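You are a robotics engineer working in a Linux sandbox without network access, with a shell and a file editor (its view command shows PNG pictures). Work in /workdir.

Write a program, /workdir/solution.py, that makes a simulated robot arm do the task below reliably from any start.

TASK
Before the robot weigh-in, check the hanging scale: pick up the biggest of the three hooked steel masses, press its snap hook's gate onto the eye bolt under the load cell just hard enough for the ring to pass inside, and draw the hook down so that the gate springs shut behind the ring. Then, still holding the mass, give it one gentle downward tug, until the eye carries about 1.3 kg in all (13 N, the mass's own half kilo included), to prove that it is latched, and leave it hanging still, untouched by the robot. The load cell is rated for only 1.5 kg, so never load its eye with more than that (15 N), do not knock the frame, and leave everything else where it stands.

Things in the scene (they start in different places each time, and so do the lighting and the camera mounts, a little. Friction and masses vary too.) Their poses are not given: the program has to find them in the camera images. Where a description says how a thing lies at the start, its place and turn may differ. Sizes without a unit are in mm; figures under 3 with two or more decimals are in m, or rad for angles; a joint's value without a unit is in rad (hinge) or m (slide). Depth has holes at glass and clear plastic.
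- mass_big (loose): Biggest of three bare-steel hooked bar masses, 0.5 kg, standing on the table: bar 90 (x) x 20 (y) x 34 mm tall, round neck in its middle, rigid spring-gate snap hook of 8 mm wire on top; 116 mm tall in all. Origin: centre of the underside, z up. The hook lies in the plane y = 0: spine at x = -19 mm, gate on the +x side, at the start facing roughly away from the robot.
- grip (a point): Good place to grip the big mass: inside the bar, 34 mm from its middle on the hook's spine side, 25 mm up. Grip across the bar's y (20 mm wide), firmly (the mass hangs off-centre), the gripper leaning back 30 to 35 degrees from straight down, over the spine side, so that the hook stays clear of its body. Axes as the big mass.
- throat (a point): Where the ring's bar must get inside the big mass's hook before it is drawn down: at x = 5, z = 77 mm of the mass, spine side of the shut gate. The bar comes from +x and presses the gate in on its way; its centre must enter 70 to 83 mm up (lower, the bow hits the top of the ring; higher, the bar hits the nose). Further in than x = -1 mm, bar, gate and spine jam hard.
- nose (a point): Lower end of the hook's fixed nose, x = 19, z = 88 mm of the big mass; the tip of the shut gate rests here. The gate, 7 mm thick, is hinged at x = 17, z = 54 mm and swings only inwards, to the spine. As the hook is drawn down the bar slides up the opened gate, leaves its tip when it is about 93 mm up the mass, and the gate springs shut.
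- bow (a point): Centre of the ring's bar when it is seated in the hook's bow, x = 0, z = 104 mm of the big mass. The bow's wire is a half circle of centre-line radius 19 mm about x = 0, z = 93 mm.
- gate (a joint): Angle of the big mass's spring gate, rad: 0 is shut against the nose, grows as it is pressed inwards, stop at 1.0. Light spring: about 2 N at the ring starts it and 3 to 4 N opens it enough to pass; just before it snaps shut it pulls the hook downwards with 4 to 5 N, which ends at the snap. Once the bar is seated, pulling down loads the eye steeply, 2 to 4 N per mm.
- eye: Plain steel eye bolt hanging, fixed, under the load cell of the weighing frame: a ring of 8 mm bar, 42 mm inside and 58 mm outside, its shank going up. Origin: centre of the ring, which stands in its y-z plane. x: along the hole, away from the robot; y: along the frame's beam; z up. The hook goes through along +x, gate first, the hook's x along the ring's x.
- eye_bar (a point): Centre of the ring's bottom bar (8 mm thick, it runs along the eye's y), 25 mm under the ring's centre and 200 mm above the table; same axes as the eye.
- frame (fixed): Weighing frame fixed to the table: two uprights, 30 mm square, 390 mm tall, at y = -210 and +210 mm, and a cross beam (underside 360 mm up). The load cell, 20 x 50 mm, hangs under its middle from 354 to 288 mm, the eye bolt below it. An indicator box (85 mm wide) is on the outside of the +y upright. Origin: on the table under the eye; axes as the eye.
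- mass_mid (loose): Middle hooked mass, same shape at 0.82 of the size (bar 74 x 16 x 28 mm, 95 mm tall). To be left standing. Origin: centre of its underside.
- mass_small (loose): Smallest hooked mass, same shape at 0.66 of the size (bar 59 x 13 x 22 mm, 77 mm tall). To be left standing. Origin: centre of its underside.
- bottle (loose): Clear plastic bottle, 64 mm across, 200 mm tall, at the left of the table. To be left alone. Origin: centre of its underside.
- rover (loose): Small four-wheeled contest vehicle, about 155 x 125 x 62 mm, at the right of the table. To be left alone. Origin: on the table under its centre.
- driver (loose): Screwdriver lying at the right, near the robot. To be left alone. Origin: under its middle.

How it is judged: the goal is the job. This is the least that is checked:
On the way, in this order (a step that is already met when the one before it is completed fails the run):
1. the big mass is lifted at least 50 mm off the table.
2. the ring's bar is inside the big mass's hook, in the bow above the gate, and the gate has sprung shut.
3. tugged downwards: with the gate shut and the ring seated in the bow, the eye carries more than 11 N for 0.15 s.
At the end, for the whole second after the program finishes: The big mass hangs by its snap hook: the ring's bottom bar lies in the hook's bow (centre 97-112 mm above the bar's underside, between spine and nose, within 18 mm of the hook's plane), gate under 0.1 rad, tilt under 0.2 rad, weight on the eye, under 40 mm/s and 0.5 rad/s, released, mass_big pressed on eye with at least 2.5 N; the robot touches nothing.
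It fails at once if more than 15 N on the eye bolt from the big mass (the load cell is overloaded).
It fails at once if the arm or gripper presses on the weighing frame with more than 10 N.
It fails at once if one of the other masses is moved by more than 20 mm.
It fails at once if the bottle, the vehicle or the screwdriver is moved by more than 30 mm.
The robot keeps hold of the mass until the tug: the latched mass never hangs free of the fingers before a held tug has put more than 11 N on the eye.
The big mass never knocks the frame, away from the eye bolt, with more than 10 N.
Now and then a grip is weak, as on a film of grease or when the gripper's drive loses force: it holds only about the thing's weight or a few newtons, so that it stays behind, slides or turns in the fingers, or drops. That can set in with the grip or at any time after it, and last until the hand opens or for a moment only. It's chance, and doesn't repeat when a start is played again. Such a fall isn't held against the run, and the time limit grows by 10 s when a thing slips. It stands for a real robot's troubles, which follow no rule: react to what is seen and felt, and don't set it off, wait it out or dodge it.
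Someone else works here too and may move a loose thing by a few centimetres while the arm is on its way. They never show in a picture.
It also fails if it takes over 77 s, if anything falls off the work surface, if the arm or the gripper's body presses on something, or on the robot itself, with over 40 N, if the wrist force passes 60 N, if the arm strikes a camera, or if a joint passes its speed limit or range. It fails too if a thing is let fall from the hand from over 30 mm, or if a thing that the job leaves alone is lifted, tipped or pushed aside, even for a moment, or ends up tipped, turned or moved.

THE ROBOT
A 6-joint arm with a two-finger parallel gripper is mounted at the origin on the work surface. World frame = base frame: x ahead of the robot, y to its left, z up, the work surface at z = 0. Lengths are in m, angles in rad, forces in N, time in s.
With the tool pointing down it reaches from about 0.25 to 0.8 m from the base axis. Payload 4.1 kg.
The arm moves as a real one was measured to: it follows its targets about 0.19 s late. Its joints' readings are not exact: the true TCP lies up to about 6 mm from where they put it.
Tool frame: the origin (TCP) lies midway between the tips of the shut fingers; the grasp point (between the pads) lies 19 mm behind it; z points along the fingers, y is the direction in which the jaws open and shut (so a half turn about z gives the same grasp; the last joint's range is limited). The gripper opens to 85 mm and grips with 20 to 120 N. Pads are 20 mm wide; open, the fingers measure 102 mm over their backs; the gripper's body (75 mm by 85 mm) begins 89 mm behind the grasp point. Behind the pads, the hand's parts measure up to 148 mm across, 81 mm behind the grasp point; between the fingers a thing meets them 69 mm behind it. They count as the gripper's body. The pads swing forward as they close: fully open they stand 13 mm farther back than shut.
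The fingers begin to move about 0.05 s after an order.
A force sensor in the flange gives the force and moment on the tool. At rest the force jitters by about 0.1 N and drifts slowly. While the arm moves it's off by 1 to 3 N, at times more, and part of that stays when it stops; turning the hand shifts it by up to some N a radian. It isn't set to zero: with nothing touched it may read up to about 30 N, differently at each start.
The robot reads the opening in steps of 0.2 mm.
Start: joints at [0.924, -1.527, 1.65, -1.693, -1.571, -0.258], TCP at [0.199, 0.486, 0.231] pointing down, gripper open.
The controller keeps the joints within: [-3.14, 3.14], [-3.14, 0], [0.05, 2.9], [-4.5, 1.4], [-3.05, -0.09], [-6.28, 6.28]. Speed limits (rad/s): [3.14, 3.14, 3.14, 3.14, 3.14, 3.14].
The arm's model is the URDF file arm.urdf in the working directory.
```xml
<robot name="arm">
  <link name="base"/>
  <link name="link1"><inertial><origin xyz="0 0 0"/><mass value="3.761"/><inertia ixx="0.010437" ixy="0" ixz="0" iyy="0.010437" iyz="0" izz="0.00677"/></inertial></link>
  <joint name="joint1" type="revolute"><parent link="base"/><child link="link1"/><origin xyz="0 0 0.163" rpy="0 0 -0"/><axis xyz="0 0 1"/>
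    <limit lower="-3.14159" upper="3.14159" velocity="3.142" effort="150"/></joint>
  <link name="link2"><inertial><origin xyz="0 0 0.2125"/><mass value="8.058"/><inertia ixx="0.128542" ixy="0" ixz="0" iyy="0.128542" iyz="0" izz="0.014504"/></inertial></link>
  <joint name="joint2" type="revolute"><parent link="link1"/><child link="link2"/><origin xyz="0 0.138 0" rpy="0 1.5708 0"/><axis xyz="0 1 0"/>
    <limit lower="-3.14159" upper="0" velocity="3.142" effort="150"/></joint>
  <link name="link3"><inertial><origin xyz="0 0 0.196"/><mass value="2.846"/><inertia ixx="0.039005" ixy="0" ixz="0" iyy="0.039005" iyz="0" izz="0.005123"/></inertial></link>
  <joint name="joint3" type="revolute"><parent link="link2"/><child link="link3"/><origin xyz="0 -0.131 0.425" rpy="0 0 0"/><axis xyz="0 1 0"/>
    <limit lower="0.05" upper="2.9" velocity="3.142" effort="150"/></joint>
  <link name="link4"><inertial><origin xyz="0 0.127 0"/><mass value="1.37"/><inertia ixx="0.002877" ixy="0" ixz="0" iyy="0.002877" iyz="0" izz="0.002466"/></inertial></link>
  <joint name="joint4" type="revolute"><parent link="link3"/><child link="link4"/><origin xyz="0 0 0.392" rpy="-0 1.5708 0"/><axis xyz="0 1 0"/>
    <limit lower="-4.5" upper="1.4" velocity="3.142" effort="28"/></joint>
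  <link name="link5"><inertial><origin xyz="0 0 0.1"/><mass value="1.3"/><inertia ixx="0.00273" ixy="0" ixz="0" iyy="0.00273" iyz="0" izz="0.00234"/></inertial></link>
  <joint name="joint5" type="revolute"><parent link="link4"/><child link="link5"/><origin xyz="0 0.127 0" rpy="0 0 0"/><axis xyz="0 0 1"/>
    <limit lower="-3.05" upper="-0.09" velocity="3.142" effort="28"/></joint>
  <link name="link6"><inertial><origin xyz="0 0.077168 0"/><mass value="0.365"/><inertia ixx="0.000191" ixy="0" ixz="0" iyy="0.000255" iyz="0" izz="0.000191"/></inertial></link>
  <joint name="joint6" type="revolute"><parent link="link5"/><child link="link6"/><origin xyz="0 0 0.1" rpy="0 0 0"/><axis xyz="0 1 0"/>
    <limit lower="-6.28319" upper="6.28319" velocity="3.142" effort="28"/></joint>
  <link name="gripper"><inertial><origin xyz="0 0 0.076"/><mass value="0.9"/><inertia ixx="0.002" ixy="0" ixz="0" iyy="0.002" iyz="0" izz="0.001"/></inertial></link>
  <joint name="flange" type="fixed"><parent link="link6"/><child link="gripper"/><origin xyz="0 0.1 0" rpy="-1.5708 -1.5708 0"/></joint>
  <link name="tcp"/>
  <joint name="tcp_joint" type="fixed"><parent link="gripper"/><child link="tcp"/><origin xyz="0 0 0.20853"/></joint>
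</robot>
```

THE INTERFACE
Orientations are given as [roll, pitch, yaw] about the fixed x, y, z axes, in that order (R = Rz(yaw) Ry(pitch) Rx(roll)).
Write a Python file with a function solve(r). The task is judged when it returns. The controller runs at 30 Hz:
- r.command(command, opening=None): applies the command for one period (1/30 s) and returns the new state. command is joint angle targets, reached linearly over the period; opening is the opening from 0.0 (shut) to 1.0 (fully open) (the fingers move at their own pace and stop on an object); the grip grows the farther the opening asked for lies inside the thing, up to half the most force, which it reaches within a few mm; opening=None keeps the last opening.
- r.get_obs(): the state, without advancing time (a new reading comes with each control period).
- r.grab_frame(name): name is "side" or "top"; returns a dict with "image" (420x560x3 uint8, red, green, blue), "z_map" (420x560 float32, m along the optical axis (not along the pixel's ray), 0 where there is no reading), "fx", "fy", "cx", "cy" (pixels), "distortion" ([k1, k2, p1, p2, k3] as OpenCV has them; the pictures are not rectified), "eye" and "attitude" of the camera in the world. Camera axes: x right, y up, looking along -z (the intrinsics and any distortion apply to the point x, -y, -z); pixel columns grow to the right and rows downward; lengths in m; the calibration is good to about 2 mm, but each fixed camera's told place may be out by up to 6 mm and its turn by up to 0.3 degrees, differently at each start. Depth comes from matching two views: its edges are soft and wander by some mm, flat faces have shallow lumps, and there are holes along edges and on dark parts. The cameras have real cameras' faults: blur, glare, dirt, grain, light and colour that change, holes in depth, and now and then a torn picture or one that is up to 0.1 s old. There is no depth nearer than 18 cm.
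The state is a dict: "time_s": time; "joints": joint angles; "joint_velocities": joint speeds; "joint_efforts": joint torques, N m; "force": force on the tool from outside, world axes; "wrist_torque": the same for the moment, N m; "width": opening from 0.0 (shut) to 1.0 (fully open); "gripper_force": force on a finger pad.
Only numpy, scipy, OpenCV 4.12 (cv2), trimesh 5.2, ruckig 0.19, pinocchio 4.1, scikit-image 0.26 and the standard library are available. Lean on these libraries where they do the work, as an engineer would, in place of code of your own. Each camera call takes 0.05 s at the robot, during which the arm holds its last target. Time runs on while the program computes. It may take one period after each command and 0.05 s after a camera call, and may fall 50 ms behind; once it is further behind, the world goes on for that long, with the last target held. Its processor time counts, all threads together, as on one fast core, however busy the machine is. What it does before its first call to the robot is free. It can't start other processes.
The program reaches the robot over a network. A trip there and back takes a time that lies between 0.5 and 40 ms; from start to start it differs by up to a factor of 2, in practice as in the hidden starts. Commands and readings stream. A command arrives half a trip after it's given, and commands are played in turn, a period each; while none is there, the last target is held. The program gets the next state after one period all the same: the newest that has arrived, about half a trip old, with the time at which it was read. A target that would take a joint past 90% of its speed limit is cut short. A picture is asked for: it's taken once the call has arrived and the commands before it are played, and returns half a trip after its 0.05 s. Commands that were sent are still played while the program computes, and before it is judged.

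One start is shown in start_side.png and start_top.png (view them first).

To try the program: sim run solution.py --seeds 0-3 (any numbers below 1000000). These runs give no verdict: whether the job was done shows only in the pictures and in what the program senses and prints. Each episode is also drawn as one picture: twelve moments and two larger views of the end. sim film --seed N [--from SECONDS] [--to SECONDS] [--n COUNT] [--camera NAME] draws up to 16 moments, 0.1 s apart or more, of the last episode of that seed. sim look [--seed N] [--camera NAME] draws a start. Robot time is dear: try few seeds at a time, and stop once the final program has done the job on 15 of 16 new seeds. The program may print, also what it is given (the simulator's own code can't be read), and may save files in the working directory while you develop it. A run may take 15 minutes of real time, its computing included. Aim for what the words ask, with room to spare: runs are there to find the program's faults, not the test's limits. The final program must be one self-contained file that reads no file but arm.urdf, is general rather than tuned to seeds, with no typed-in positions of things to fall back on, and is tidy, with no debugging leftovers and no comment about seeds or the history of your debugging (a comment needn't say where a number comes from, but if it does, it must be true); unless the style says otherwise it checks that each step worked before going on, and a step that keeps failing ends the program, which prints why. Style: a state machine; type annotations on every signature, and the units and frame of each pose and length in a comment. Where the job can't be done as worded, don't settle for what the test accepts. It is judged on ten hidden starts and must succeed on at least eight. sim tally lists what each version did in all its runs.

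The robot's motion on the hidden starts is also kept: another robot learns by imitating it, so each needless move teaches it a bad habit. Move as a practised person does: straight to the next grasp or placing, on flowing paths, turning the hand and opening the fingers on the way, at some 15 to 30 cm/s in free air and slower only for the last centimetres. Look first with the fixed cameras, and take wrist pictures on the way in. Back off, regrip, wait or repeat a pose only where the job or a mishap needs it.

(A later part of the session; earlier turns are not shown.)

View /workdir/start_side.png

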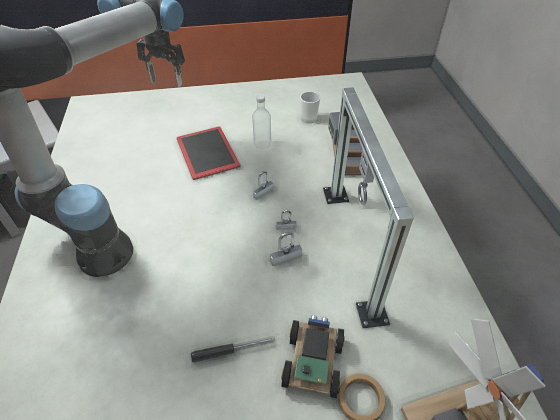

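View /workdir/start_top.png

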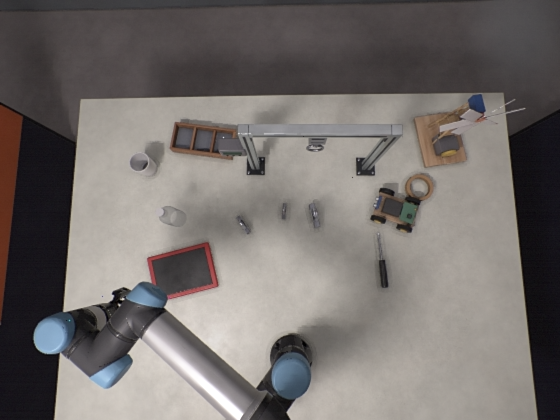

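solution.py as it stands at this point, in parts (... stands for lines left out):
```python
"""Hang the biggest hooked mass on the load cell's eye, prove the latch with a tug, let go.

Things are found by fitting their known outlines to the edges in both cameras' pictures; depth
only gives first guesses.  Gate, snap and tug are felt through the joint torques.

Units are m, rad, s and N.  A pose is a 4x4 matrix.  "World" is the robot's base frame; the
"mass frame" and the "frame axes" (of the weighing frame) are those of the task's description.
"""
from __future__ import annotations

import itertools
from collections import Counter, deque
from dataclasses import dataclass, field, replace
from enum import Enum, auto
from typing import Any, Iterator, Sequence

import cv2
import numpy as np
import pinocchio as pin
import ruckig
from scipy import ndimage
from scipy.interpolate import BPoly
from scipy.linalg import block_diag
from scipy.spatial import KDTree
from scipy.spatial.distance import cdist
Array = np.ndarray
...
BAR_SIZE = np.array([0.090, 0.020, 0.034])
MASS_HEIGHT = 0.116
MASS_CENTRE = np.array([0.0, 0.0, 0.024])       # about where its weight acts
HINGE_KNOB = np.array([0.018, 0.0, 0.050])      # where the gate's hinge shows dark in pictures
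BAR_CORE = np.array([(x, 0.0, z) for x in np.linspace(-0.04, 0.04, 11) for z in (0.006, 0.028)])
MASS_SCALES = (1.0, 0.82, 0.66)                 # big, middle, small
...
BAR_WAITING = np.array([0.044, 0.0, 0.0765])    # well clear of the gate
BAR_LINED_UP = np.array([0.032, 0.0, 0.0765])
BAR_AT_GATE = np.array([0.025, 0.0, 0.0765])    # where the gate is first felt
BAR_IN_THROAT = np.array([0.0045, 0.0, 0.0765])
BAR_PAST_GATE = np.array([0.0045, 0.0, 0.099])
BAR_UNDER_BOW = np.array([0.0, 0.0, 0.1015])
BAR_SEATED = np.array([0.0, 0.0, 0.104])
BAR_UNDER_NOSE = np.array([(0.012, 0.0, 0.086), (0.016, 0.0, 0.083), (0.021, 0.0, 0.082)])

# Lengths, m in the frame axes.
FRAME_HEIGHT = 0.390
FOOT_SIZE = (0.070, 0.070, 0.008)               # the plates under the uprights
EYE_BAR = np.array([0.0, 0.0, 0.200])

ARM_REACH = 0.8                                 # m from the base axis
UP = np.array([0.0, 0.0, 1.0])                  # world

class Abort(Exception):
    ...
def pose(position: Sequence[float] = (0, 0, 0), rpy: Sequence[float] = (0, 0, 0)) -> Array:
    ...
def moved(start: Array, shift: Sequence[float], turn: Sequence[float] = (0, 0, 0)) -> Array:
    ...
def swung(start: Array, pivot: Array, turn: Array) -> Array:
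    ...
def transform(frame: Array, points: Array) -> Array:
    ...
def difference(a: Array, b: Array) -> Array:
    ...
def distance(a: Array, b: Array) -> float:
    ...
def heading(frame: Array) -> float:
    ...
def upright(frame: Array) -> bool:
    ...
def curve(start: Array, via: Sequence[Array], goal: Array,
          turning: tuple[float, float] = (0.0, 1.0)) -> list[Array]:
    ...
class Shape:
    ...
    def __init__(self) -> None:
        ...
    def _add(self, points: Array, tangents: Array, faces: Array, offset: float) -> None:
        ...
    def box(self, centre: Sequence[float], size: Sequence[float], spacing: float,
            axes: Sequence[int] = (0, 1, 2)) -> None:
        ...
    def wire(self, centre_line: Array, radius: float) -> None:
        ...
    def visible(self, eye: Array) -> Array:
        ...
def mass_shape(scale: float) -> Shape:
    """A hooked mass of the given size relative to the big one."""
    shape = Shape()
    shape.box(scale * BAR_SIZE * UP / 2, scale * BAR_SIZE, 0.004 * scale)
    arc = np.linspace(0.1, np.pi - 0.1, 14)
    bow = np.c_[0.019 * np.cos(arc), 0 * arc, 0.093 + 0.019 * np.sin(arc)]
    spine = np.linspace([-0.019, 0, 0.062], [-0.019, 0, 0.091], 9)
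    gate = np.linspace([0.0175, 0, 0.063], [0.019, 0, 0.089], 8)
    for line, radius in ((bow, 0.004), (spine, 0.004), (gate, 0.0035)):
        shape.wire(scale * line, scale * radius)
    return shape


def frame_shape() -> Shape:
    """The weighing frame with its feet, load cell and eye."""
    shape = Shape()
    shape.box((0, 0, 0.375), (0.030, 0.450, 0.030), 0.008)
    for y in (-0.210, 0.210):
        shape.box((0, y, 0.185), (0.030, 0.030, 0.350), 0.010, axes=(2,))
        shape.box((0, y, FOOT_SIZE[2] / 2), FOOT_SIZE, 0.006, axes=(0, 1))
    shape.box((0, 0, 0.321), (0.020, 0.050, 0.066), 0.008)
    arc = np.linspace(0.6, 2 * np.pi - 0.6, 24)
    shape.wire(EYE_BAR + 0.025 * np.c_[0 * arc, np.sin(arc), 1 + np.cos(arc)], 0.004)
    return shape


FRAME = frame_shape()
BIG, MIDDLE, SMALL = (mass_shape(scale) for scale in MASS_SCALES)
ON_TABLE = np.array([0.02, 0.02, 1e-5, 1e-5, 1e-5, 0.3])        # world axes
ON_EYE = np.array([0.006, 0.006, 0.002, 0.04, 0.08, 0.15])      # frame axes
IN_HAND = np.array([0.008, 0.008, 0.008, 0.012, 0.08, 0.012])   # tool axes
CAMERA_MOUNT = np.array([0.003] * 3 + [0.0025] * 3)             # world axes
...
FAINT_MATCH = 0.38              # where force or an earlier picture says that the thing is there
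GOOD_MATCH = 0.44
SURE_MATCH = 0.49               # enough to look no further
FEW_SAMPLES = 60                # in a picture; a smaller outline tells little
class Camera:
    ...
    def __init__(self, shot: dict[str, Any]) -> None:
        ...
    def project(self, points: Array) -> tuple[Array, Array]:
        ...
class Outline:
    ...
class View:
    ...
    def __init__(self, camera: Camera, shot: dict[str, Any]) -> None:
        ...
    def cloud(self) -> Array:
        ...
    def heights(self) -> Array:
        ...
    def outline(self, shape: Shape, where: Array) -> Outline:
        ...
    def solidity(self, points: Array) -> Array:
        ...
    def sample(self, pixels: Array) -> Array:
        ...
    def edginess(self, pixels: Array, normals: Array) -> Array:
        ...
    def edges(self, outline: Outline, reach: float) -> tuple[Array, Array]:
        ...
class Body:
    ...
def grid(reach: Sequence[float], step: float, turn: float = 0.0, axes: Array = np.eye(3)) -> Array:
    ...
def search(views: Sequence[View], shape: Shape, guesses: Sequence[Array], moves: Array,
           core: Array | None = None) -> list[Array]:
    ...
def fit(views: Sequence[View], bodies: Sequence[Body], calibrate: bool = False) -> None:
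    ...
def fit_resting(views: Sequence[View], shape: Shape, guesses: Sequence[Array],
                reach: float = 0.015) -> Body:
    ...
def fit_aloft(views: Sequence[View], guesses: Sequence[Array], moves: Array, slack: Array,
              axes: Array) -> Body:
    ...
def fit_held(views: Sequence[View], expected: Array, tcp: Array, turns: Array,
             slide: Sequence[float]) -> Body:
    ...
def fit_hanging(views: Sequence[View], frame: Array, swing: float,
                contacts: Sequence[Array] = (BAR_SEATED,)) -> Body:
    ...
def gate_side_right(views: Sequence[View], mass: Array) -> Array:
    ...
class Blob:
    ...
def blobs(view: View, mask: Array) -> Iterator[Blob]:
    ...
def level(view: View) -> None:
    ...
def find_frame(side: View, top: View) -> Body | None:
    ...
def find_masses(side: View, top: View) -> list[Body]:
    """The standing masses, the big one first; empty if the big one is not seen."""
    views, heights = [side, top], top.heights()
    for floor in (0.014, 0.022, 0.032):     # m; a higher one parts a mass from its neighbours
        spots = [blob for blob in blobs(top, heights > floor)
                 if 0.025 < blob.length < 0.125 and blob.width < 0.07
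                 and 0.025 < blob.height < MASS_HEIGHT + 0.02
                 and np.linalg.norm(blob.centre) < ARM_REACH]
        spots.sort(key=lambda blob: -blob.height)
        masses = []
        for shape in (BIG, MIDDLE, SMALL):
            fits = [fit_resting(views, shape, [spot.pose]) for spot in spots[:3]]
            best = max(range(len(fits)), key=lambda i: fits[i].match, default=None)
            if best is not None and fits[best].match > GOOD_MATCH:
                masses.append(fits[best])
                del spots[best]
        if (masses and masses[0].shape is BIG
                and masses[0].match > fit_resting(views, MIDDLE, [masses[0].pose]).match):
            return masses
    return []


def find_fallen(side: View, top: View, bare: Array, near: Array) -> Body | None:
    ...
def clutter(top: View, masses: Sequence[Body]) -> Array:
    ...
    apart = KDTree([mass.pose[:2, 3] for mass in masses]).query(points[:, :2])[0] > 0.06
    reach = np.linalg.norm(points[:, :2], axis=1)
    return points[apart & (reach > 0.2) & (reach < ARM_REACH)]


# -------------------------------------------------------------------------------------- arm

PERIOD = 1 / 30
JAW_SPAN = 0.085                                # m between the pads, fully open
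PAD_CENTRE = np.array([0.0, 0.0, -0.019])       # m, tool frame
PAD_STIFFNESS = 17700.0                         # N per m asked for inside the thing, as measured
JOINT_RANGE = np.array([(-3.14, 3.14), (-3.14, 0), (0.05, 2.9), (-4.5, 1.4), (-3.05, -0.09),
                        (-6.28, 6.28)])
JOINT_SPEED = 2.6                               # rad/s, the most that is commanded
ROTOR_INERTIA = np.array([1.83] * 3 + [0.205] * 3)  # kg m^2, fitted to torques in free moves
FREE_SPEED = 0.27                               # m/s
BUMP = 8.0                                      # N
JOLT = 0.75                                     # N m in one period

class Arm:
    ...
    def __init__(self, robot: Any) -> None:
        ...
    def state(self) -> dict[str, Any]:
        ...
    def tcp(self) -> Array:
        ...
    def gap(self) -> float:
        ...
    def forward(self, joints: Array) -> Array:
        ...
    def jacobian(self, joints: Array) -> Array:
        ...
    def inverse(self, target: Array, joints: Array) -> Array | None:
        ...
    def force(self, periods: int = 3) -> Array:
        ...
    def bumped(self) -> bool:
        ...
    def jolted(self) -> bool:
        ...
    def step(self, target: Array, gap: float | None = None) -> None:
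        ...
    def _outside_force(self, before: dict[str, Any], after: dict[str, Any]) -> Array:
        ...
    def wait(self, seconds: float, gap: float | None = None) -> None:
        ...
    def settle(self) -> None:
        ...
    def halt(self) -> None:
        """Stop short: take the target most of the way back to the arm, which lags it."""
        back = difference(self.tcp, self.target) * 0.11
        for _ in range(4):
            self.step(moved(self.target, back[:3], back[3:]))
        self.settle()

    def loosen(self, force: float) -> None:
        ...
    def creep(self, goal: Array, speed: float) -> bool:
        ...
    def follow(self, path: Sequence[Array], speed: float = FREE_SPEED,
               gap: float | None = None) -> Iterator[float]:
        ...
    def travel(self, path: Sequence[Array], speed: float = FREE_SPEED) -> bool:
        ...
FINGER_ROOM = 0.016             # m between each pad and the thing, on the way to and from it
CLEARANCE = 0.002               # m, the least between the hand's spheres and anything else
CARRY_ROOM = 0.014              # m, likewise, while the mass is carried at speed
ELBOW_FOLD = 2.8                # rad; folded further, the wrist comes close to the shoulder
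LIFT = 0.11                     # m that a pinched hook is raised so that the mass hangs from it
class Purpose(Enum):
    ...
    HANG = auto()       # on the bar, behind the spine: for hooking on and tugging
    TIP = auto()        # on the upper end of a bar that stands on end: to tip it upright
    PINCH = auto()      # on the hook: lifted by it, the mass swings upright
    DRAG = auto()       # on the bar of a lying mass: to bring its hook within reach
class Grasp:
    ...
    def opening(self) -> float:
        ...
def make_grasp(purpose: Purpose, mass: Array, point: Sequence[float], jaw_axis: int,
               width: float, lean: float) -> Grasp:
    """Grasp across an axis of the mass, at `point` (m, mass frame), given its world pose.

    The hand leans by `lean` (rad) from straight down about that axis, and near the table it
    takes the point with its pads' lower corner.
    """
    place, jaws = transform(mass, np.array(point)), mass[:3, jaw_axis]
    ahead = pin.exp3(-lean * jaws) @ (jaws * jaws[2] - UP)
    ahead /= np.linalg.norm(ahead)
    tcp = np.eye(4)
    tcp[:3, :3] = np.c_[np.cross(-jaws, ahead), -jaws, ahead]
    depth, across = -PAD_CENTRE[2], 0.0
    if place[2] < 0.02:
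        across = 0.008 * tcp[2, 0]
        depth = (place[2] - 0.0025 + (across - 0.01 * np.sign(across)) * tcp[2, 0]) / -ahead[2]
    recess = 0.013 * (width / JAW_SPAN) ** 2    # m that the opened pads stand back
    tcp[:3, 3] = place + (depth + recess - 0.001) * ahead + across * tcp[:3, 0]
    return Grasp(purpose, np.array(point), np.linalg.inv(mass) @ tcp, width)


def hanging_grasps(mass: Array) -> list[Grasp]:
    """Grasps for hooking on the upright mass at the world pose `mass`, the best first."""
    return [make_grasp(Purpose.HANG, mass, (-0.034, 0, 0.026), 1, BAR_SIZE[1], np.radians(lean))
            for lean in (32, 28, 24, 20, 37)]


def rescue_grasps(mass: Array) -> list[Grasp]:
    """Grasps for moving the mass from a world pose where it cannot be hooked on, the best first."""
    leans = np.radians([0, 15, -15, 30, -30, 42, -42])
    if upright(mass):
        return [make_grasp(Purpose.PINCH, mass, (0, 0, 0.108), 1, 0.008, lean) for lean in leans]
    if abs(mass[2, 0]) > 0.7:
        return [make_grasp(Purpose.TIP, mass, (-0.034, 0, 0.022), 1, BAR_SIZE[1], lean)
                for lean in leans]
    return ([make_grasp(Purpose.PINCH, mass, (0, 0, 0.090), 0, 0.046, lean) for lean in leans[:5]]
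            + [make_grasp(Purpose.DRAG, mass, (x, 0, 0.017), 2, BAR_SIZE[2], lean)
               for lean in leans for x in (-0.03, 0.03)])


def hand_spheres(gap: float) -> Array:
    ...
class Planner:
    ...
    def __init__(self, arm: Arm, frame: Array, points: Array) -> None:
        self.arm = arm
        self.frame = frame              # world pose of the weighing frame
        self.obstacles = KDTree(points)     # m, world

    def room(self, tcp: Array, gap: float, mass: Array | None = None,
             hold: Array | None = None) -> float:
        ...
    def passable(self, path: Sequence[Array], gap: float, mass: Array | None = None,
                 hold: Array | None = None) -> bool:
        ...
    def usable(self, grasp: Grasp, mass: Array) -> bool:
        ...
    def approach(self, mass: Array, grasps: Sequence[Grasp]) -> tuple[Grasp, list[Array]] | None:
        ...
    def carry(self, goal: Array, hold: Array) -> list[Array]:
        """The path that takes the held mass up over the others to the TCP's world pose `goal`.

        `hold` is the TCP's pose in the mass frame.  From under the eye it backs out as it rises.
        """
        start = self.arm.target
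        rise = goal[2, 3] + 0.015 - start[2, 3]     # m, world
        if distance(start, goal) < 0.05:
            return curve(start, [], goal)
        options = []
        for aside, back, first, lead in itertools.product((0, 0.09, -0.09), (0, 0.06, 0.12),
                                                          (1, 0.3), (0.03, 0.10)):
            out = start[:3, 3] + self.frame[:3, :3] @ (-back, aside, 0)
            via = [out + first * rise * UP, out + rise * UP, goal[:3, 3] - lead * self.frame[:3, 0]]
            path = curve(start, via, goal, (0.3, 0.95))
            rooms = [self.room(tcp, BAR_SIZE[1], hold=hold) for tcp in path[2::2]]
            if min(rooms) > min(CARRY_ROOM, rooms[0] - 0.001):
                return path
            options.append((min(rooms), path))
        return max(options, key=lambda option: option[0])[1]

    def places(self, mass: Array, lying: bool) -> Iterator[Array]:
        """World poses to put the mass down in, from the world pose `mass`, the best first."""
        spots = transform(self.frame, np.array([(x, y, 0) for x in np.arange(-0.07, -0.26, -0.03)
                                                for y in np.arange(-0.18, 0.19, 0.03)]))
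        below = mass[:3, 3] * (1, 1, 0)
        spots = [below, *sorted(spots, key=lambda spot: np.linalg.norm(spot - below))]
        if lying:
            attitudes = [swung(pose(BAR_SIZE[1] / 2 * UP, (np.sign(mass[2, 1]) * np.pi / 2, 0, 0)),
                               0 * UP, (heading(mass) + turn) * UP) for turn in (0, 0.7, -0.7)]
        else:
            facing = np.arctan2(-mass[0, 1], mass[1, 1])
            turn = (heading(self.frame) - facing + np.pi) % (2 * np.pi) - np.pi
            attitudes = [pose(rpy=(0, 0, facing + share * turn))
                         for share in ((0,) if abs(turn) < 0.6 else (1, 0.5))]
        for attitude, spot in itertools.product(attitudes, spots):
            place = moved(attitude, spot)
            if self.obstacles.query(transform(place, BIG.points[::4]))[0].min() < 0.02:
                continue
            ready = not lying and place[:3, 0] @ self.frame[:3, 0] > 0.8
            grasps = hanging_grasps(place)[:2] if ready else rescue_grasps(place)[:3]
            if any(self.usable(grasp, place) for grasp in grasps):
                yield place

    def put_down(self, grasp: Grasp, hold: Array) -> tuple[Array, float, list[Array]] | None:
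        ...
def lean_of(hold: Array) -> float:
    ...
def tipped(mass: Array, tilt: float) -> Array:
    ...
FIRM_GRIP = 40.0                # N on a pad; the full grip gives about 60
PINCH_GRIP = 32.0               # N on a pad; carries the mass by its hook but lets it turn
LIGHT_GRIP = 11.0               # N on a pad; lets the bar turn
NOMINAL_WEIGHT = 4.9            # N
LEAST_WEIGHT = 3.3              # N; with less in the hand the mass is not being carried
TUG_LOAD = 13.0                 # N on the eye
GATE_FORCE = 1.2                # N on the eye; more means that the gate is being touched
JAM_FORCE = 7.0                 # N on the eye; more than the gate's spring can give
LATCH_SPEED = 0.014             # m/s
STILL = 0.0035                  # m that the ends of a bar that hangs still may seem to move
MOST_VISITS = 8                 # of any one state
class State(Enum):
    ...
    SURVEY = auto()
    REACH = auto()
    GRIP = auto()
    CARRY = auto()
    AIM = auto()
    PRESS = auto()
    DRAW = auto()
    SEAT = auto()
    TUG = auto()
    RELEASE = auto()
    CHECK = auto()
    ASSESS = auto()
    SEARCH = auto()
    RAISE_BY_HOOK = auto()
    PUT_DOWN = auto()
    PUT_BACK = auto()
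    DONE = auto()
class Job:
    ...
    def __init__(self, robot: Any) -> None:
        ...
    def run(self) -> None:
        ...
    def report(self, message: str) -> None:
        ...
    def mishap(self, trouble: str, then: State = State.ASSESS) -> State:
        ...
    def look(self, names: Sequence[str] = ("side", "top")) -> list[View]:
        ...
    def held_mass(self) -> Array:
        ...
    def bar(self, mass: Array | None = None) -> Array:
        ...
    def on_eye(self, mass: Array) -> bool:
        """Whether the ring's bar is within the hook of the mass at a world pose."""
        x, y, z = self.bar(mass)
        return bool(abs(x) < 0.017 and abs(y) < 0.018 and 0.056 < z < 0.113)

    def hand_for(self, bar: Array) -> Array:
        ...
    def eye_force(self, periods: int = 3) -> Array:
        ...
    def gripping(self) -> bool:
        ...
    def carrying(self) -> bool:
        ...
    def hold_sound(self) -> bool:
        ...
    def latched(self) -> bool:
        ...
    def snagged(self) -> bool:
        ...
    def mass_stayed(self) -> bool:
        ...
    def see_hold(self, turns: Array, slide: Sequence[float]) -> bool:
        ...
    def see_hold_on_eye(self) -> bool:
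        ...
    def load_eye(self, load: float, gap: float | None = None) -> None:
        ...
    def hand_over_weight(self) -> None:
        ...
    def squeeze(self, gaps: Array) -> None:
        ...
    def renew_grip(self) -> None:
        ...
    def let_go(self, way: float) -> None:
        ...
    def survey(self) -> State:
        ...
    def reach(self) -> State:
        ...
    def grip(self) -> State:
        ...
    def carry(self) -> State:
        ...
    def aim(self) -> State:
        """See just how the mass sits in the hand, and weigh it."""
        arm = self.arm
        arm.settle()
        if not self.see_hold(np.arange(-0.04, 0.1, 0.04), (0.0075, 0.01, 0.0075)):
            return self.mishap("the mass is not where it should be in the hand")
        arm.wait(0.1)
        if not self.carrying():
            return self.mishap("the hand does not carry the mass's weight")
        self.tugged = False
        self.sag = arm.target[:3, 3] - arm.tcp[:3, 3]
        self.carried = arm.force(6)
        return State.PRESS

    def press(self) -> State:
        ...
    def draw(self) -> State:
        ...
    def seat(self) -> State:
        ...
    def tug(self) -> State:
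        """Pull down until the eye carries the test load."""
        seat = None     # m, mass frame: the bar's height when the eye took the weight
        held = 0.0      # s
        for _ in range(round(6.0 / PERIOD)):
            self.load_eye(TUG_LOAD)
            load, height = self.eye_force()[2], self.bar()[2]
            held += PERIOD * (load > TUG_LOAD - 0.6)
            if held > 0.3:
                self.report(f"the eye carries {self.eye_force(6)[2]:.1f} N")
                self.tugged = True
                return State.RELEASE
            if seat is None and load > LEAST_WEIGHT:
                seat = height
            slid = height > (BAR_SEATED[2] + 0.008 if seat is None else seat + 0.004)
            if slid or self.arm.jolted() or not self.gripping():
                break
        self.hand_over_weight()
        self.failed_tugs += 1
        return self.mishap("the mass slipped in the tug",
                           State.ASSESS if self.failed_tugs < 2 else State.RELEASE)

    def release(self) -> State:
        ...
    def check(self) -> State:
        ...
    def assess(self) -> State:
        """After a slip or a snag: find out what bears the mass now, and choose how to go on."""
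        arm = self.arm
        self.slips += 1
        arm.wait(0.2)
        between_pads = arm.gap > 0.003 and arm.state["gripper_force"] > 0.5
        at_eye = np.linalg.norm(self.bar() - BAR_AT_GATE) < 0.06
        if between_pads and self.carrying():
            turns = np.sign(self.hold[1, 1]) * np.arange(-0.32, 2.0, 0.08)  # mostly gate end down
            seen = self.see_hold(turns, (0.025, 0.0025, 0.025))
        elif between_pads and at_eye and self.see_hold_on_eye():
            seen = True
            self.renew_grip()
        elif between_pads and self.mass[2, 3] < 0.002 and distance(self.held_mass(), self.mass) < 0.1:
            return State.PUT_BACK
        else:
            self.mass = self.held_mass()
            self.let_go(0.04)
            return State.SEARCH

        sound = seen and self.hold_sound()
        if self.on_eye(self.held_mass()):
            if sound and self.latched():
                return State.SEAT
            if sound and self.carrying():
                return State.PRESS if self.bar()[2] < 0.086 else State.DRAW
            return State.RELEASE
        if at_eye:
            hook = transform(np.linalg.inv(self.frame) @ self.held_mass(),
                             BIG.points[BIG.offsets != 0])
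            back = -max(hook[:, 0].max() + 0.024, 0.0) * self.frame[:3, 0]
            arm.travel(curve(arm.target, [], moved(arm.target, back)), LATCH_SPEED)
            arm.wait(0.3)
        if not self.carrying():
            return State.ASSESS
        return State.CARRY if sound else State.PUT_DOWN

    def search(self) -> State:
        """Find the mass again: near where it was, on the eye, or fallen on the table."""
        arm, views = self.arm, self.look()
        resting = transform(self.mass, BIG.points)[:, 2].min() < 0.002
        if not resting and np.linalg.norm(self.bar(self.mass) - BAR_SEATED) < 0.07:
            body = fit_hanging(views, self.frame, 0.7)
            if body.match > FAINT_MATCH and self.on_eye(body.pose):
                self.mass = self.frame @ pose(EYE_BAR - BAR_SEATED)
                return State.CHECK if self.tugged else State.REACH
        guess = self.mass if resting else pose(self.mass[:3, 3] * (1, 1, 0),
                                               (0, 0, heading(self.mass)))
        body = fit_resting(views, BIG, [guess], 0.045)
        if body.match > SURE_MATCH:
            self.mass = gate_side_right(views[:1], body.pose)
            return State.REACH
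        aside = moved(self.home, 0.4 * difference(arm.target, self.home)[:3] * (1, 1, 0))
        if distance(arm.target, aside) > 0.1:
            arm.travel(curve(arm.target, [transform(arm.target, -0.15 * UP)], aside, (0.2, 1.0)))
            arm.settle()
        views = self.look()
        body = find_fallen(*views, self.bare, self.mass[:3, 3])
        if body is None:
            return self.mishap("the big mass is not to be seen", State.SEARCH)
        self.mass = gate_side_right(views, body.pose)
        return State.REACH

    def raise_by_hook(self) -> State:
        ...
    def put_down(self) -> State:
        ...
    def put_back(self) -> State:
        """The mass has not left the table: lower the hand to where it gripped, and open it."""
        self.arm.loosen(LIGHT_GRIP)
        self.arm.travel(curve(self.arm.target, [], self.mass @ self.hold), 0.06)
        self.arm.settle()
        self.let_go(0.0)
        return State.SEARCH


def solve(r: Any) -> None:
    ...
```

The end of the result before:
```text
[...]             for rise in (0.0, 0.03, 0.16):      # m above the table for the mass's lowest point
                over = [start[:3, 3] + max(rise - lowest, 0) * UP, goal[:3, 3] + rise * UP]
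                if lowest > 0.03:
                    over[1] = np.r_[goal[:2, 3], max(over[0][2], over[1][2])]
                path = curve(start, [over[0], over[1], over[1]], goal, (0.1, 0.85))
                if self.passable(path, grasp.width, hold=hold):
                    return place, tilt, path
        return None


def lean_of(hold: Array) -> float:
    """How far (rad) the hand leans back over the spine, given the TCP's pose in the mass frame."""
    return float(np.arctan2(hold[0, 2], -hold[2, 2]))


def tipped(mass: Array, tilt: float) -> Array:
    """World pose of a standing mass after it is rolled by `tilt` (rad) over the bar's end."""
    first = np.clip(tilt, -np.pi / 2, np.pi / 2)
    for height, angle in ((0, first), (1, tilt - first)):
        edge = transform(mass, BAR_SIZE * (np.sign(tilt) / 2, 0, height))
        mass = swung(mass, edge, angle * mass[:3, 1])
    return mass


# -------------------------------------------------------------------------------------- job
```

```bash
cd /workdir; sed -i -E 's/BAR_(WAITING|LINED_UP|AT_GATE|IN_THROAT|PAST_GATE|UNDER_BOW|SEATED|UNDER_NOSE)/RING_\1/g' solution.py; python3 - <<'E'
exec(open('/workdir/dev/ed.py').read())
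between("Things are found by","from __future__",'''Things are found by fitting their known outlines to the edges in both cameras' pictures; depth
gives the first guesses and rules out false fits.  Gate, snap and tug are felt through the joint
torques.  A mass that slips, falls or is moved is found again and gripped afresh.

Every length is in m, angle in rad, time in s and force in N.  A pose is a 4x4 matrix.  "World"
is the robot's base frame; the "tool frame", the "mass frame" and the "frame axes" (of the
weighing frame) are those of the task's description.
"""
''')
between("RING_WAITING = ","\n# Lengths, m in the frame axes",'''RING_WAITING = np.array([0.044, 0.0, 0.0765])   # well clear of the gate
RING_LINED_UP = np.array([0.032, 0.0, 0.0765])
RING_AT_GATE = np.array([0.025, 0.0, 0.0765])   # where the gate is first felt
RING_IN_THROAT = np.array([0.0045, 0.0, 0.0765])
RING_PAST_GATE = np.array([0.0045, 0.0, 0.099])
RING_UNDER_BOW = np.array([0.0, 0.0, 0.1015])
RING_SEATED = np.array([0.0, 0.0, 0.104])
RING_UNDER_NOSE = np.array([(0.012, 0.0, 0.086), (0.016, 0.0, 0.083), (0.021, 0.0, 0.082)])
''')
rep("take the target most of the way back to the arm, which lags it","take the target part of the way back to the arm, which lags it")
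rep('"""A hooked mass of the given size relative to the big one."""','"""A hooked mass (m, its own frame) of the given size relative to the big one."""')
rep('"""The weighing frame with its feet, load cell and eye."""','"""The weighing frame with its feet, load cell and eye (m, frame axes)."""')
rep("PERIOD = 1 / 30\n","PERIOD = 1 / 30                                 # s\n")
rep("JOINT_RANGE = np.array([(-3.14, 3.14), (-3.14, 0), (0.05, 2.9), (-4.5, 1.4), (-3.05, -0.09),\n                        (-6.28, 6.28)])","JOINT_RANGE = np.array([(-3.14, 3.14), (-3.14, 0), (0.05, 2.9), (-4.5, 1.4), (-3.05, -0.09),\n                        (-6.28, 6.28)])         # rad")
rep("    depth, across = -PAD_CENTRE[2], 0.0\n","    depth, across = -PAD_CENTRE[2], 0.0         # m, tool z and x: from the point to the TCP\n")
rep('''    """Grasps for hooking on the upright mass at the world pose `mass`, the best first."""
    return [make_grasp(Purpose.HANG, mass, (-0.034, 0, 0.026), 1, BAR_SIZE[1], np.radians(lean))''','''    """Grasps for hooking on the upright mass at the world pose `mass`, the best first."""
    point = (-0.034, 0, 0.026)      # m, mass frame
    return [make_grasp(Purpose.HANG, mass, point, 1, BAR_SIZE[1], np.radians(lean))''')
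rep("    leans = np.radians([0, 15, -15, 30, -30, 42, -42])\n","    leans = np.radians([0, 15, -15, 30, -30, 42, -42])\n    # Points and widths: m, mass frame.\n")
rep("""        self.frame = frame              # world pose of the weighing frame
""","""        self.frame = frame                  # world pose of the weighing frame
""")
rep("""        for aside, back, first, lead in""","""        # Detours (m, frame axes), the share of the rise made first, and the run-in (m).
        for aside, back, first, lead in""")
rep("""        spots = transform(self.frame, np.array([(x, y, 0) for x in np.arange(-0.07, -0.26, -0.03)
""","""        # Spots on the table in front of the frame: m, from the frame axes to the world.
        spots = transform(self.frame, np.array([(x, y, 0) for x in np.arange(-0.07, -0.26, -0.03)
""")
rep("        x, y, z = self.bar(mass)\n","        x, y, z = self.bar(mass)        # m, mass frame\n")
rep("""        elif between_pads and self.mass[2, 3] < 0.002 and distance(self.held_mass(), self.mass) < 0.1:
""","""        elif between_pads and barely_lifted:
""")
rep("""        if between_pads and self.carrying():
""","""        barely_lifted = self.mass[2, 3] < 0.002 and distance(self.held_mass(), self.mass) < 0.1
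        if between_pads and self.carrying():
""")
rep("self.mass @ self.hold), 0.06)","self.mass @ self.grasp.hold), 0.06)")
rep("""        if at_eye:
            hook = transform(np.linalg.inv(self.frame) @ self.held_mass(),
                             BIG.points[BIG.offsets != 0])
""","""        if at_eye:      # back the hook away from the ring
            hook = transform(np.linalg.inv(self.frame) @ self.held_mass(),
                             BIG.points[BIG.offsets != 0])      # m, frame axes
""")
rep("        aside = moved(self.home,","        # World pose of the TCP, on the way to its start, where the arm hides nothing.\n        aside = moved(self.home,")
rep("""        self.carried = arm.force(6)
""","""        self.carried = arm.force(6)
        self.report(f"the mass weighs {-self.carried[2]:.1f} N")
""")
rep("        seat = None     # m,","        seat: float | None = None   # m,")
rep("        held = 0.0      # s\n","        held = 0.0                  # s\n")
rep("        masses = []\n","        masses: list[Body] = []\n")
E
awk 'length>100{print FILENAME": "FNR": "$0}' solution.py; sim run solution.py --seeds 100-107
```

```text
seed 100: ran (16.42 s, 0.34 s of it while the program computed)
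  peaks (forces smoothed over 0.04 s; joint_speed as a share of its limit): {'wrist_N': 9.04, 'joint_speed': 0.43}
  printed:
      6.1 s  AIM: the mass weighs 5.8 N
      9.8 s  DRAW: the gate has sprung shut
     11.9 s  TUG: the eye carries 13.0 N
     15.1 s  CHECK: the mass hangs still on the eye
seed 101: ran (17.07 s, 0.22 s of it while the program computed)
  peaks (forces smoothed over 0.04 s; joint_speed as a share of its limit): {'wrist_N': 9.27, 'joint_speed': 0.37}
  printed:
      6.6 s  AIM: the mass weighs 5.8 N
     10.3 s  DRAW: the gate has sprung shut
     12.6 s  TUG: the eye carries 13.1 N
     15.8 s  CHECK: the mass hangs still on the eye
seed 102: ran (16.51 s, 0.46 s of it while the program computed)
  peaks (forces smoothed over 0.04 s; joint_speed as a share of its limit): {'wrist_N': 8.81, 'joint_speed': 0.32}; upsets: ['mass_big was moved 26 mm at 2.0 s']
  printed:
      2.6 s  REACH: the mass has been moved
      7.0 s  AIM: the mass weighs 5.4 N
     10.4 s  DRAW: the gate has sprung shut
     12.0 s  TUG: the eye carries 13.3 N
     15.2 s  CHECK: the mass hangs still on the eye
seed 103: ran (20.64 s, 0.33 s of it while the program computed)
  peaks (forces smoothed over 0.04 s; joint_speed as a share of its limit): {'wrist_N': 10.84, 'joint_speed': 0.42}; upsets: ['mass_big was moved 18 mm at 2.4 s']
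  printed:
      3.0 s  REACH: the mass has been moved
      5.4 s  CARRY: the mass slipped on the way
     10.1 s  AIM: the mass weighs 5.1 N
     13.8 s  DRAW: the gate has sprung shut
     16.1 s  TUG: the eye carries 13.0 N
     19.3 s  CHECK: the mass hangs still on the eye
seed 104: ran (16.42 s, 0.32 s of it while the program computed)
  peaks (forces smoothed over 0.04 s; joint_speed as a share of its limit): {'wrist_N': 9.62, 'joint_speed': 0.34}
  printed:
      5.9 s  AIM: the mass weighs 6.0 N
      9.6 s  DRAW: the gate has sprung shut
     11.9 s  TUG: the eye carries 12.9 N
     15.1 s  CHECK: the mass hangs still on the eye
seed 105: ran (18.04 s, 0.33 s of it while the program computed)
  peaks (forces smoothed over 0.04 s; joint_speed as a share of its limit): {'wrist_N': 8.59, 'joint_speed': 0.39}; upsets: ['mass_big was moved 29 mm at 3.0 s']
  printed:
      3.4 s  REACH: the mass has been moved
      8.0 s  AIM: the mass weighs 4.9 N
     11.6 s  DRAW: the gate has sprung shut
     13.5 s  TUG: the eye carries 13.3 N
     16.7 s  CHECK: the mass hangs still on the eye
seed 106: ran (16.35 s, 0.3 s of it while the program computed)
  peaks (forces smoothed over 0.04 s; joint_speed as a share of its limit): {'wrist_N': 9.12, 'joint_speed': 0.33}
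  printed:
      6.1 s  AIM: the mass weighs 4.3 N
      9.8 s  DRAW: the gate has sprung shut
     11.8 s  TUG: the eye carries 13.3 N
     15.1 s  CHECK: the mass hangs still on the eye
seed 107: ran (16.8 s, 0.38 s of it while the program computed)
  peaks (forces smoothed over 0.04 s; joint_speed as a share of its limit): {'wrist_N': 9.06, 'joint_speed': 0.34}
  printed:
      6.3 s  AIM: the mass weighs 5.5 N
     10.1 s  DRAW: the gate has sprung shut
     12.3 s  TUG: the eye carries 13.4 N
     15.5 s  CHECK: the mass hangs still on the eye
seed 100 drawn, picture: /workdir/pics/film_47_100.png
seed 101 drawn, picture: /workdir/pics/film_47_101.png
seed 102 drawn, picture: /workdir/pics/film_47_102.png
seed 103 drawn, picture: /workdir/pics/film_47_103.png
seed 104 drawn, picture: /workdir/pics/film_47_104.png
seed 105 drawn, picture: /workdir/pics/film_47_105.png
seed 106 drawn, picture: /workdir/pics/film_47_106.png
seed 107 drawn, picture: /workdir/pics/film_47_107.png
8 run
```

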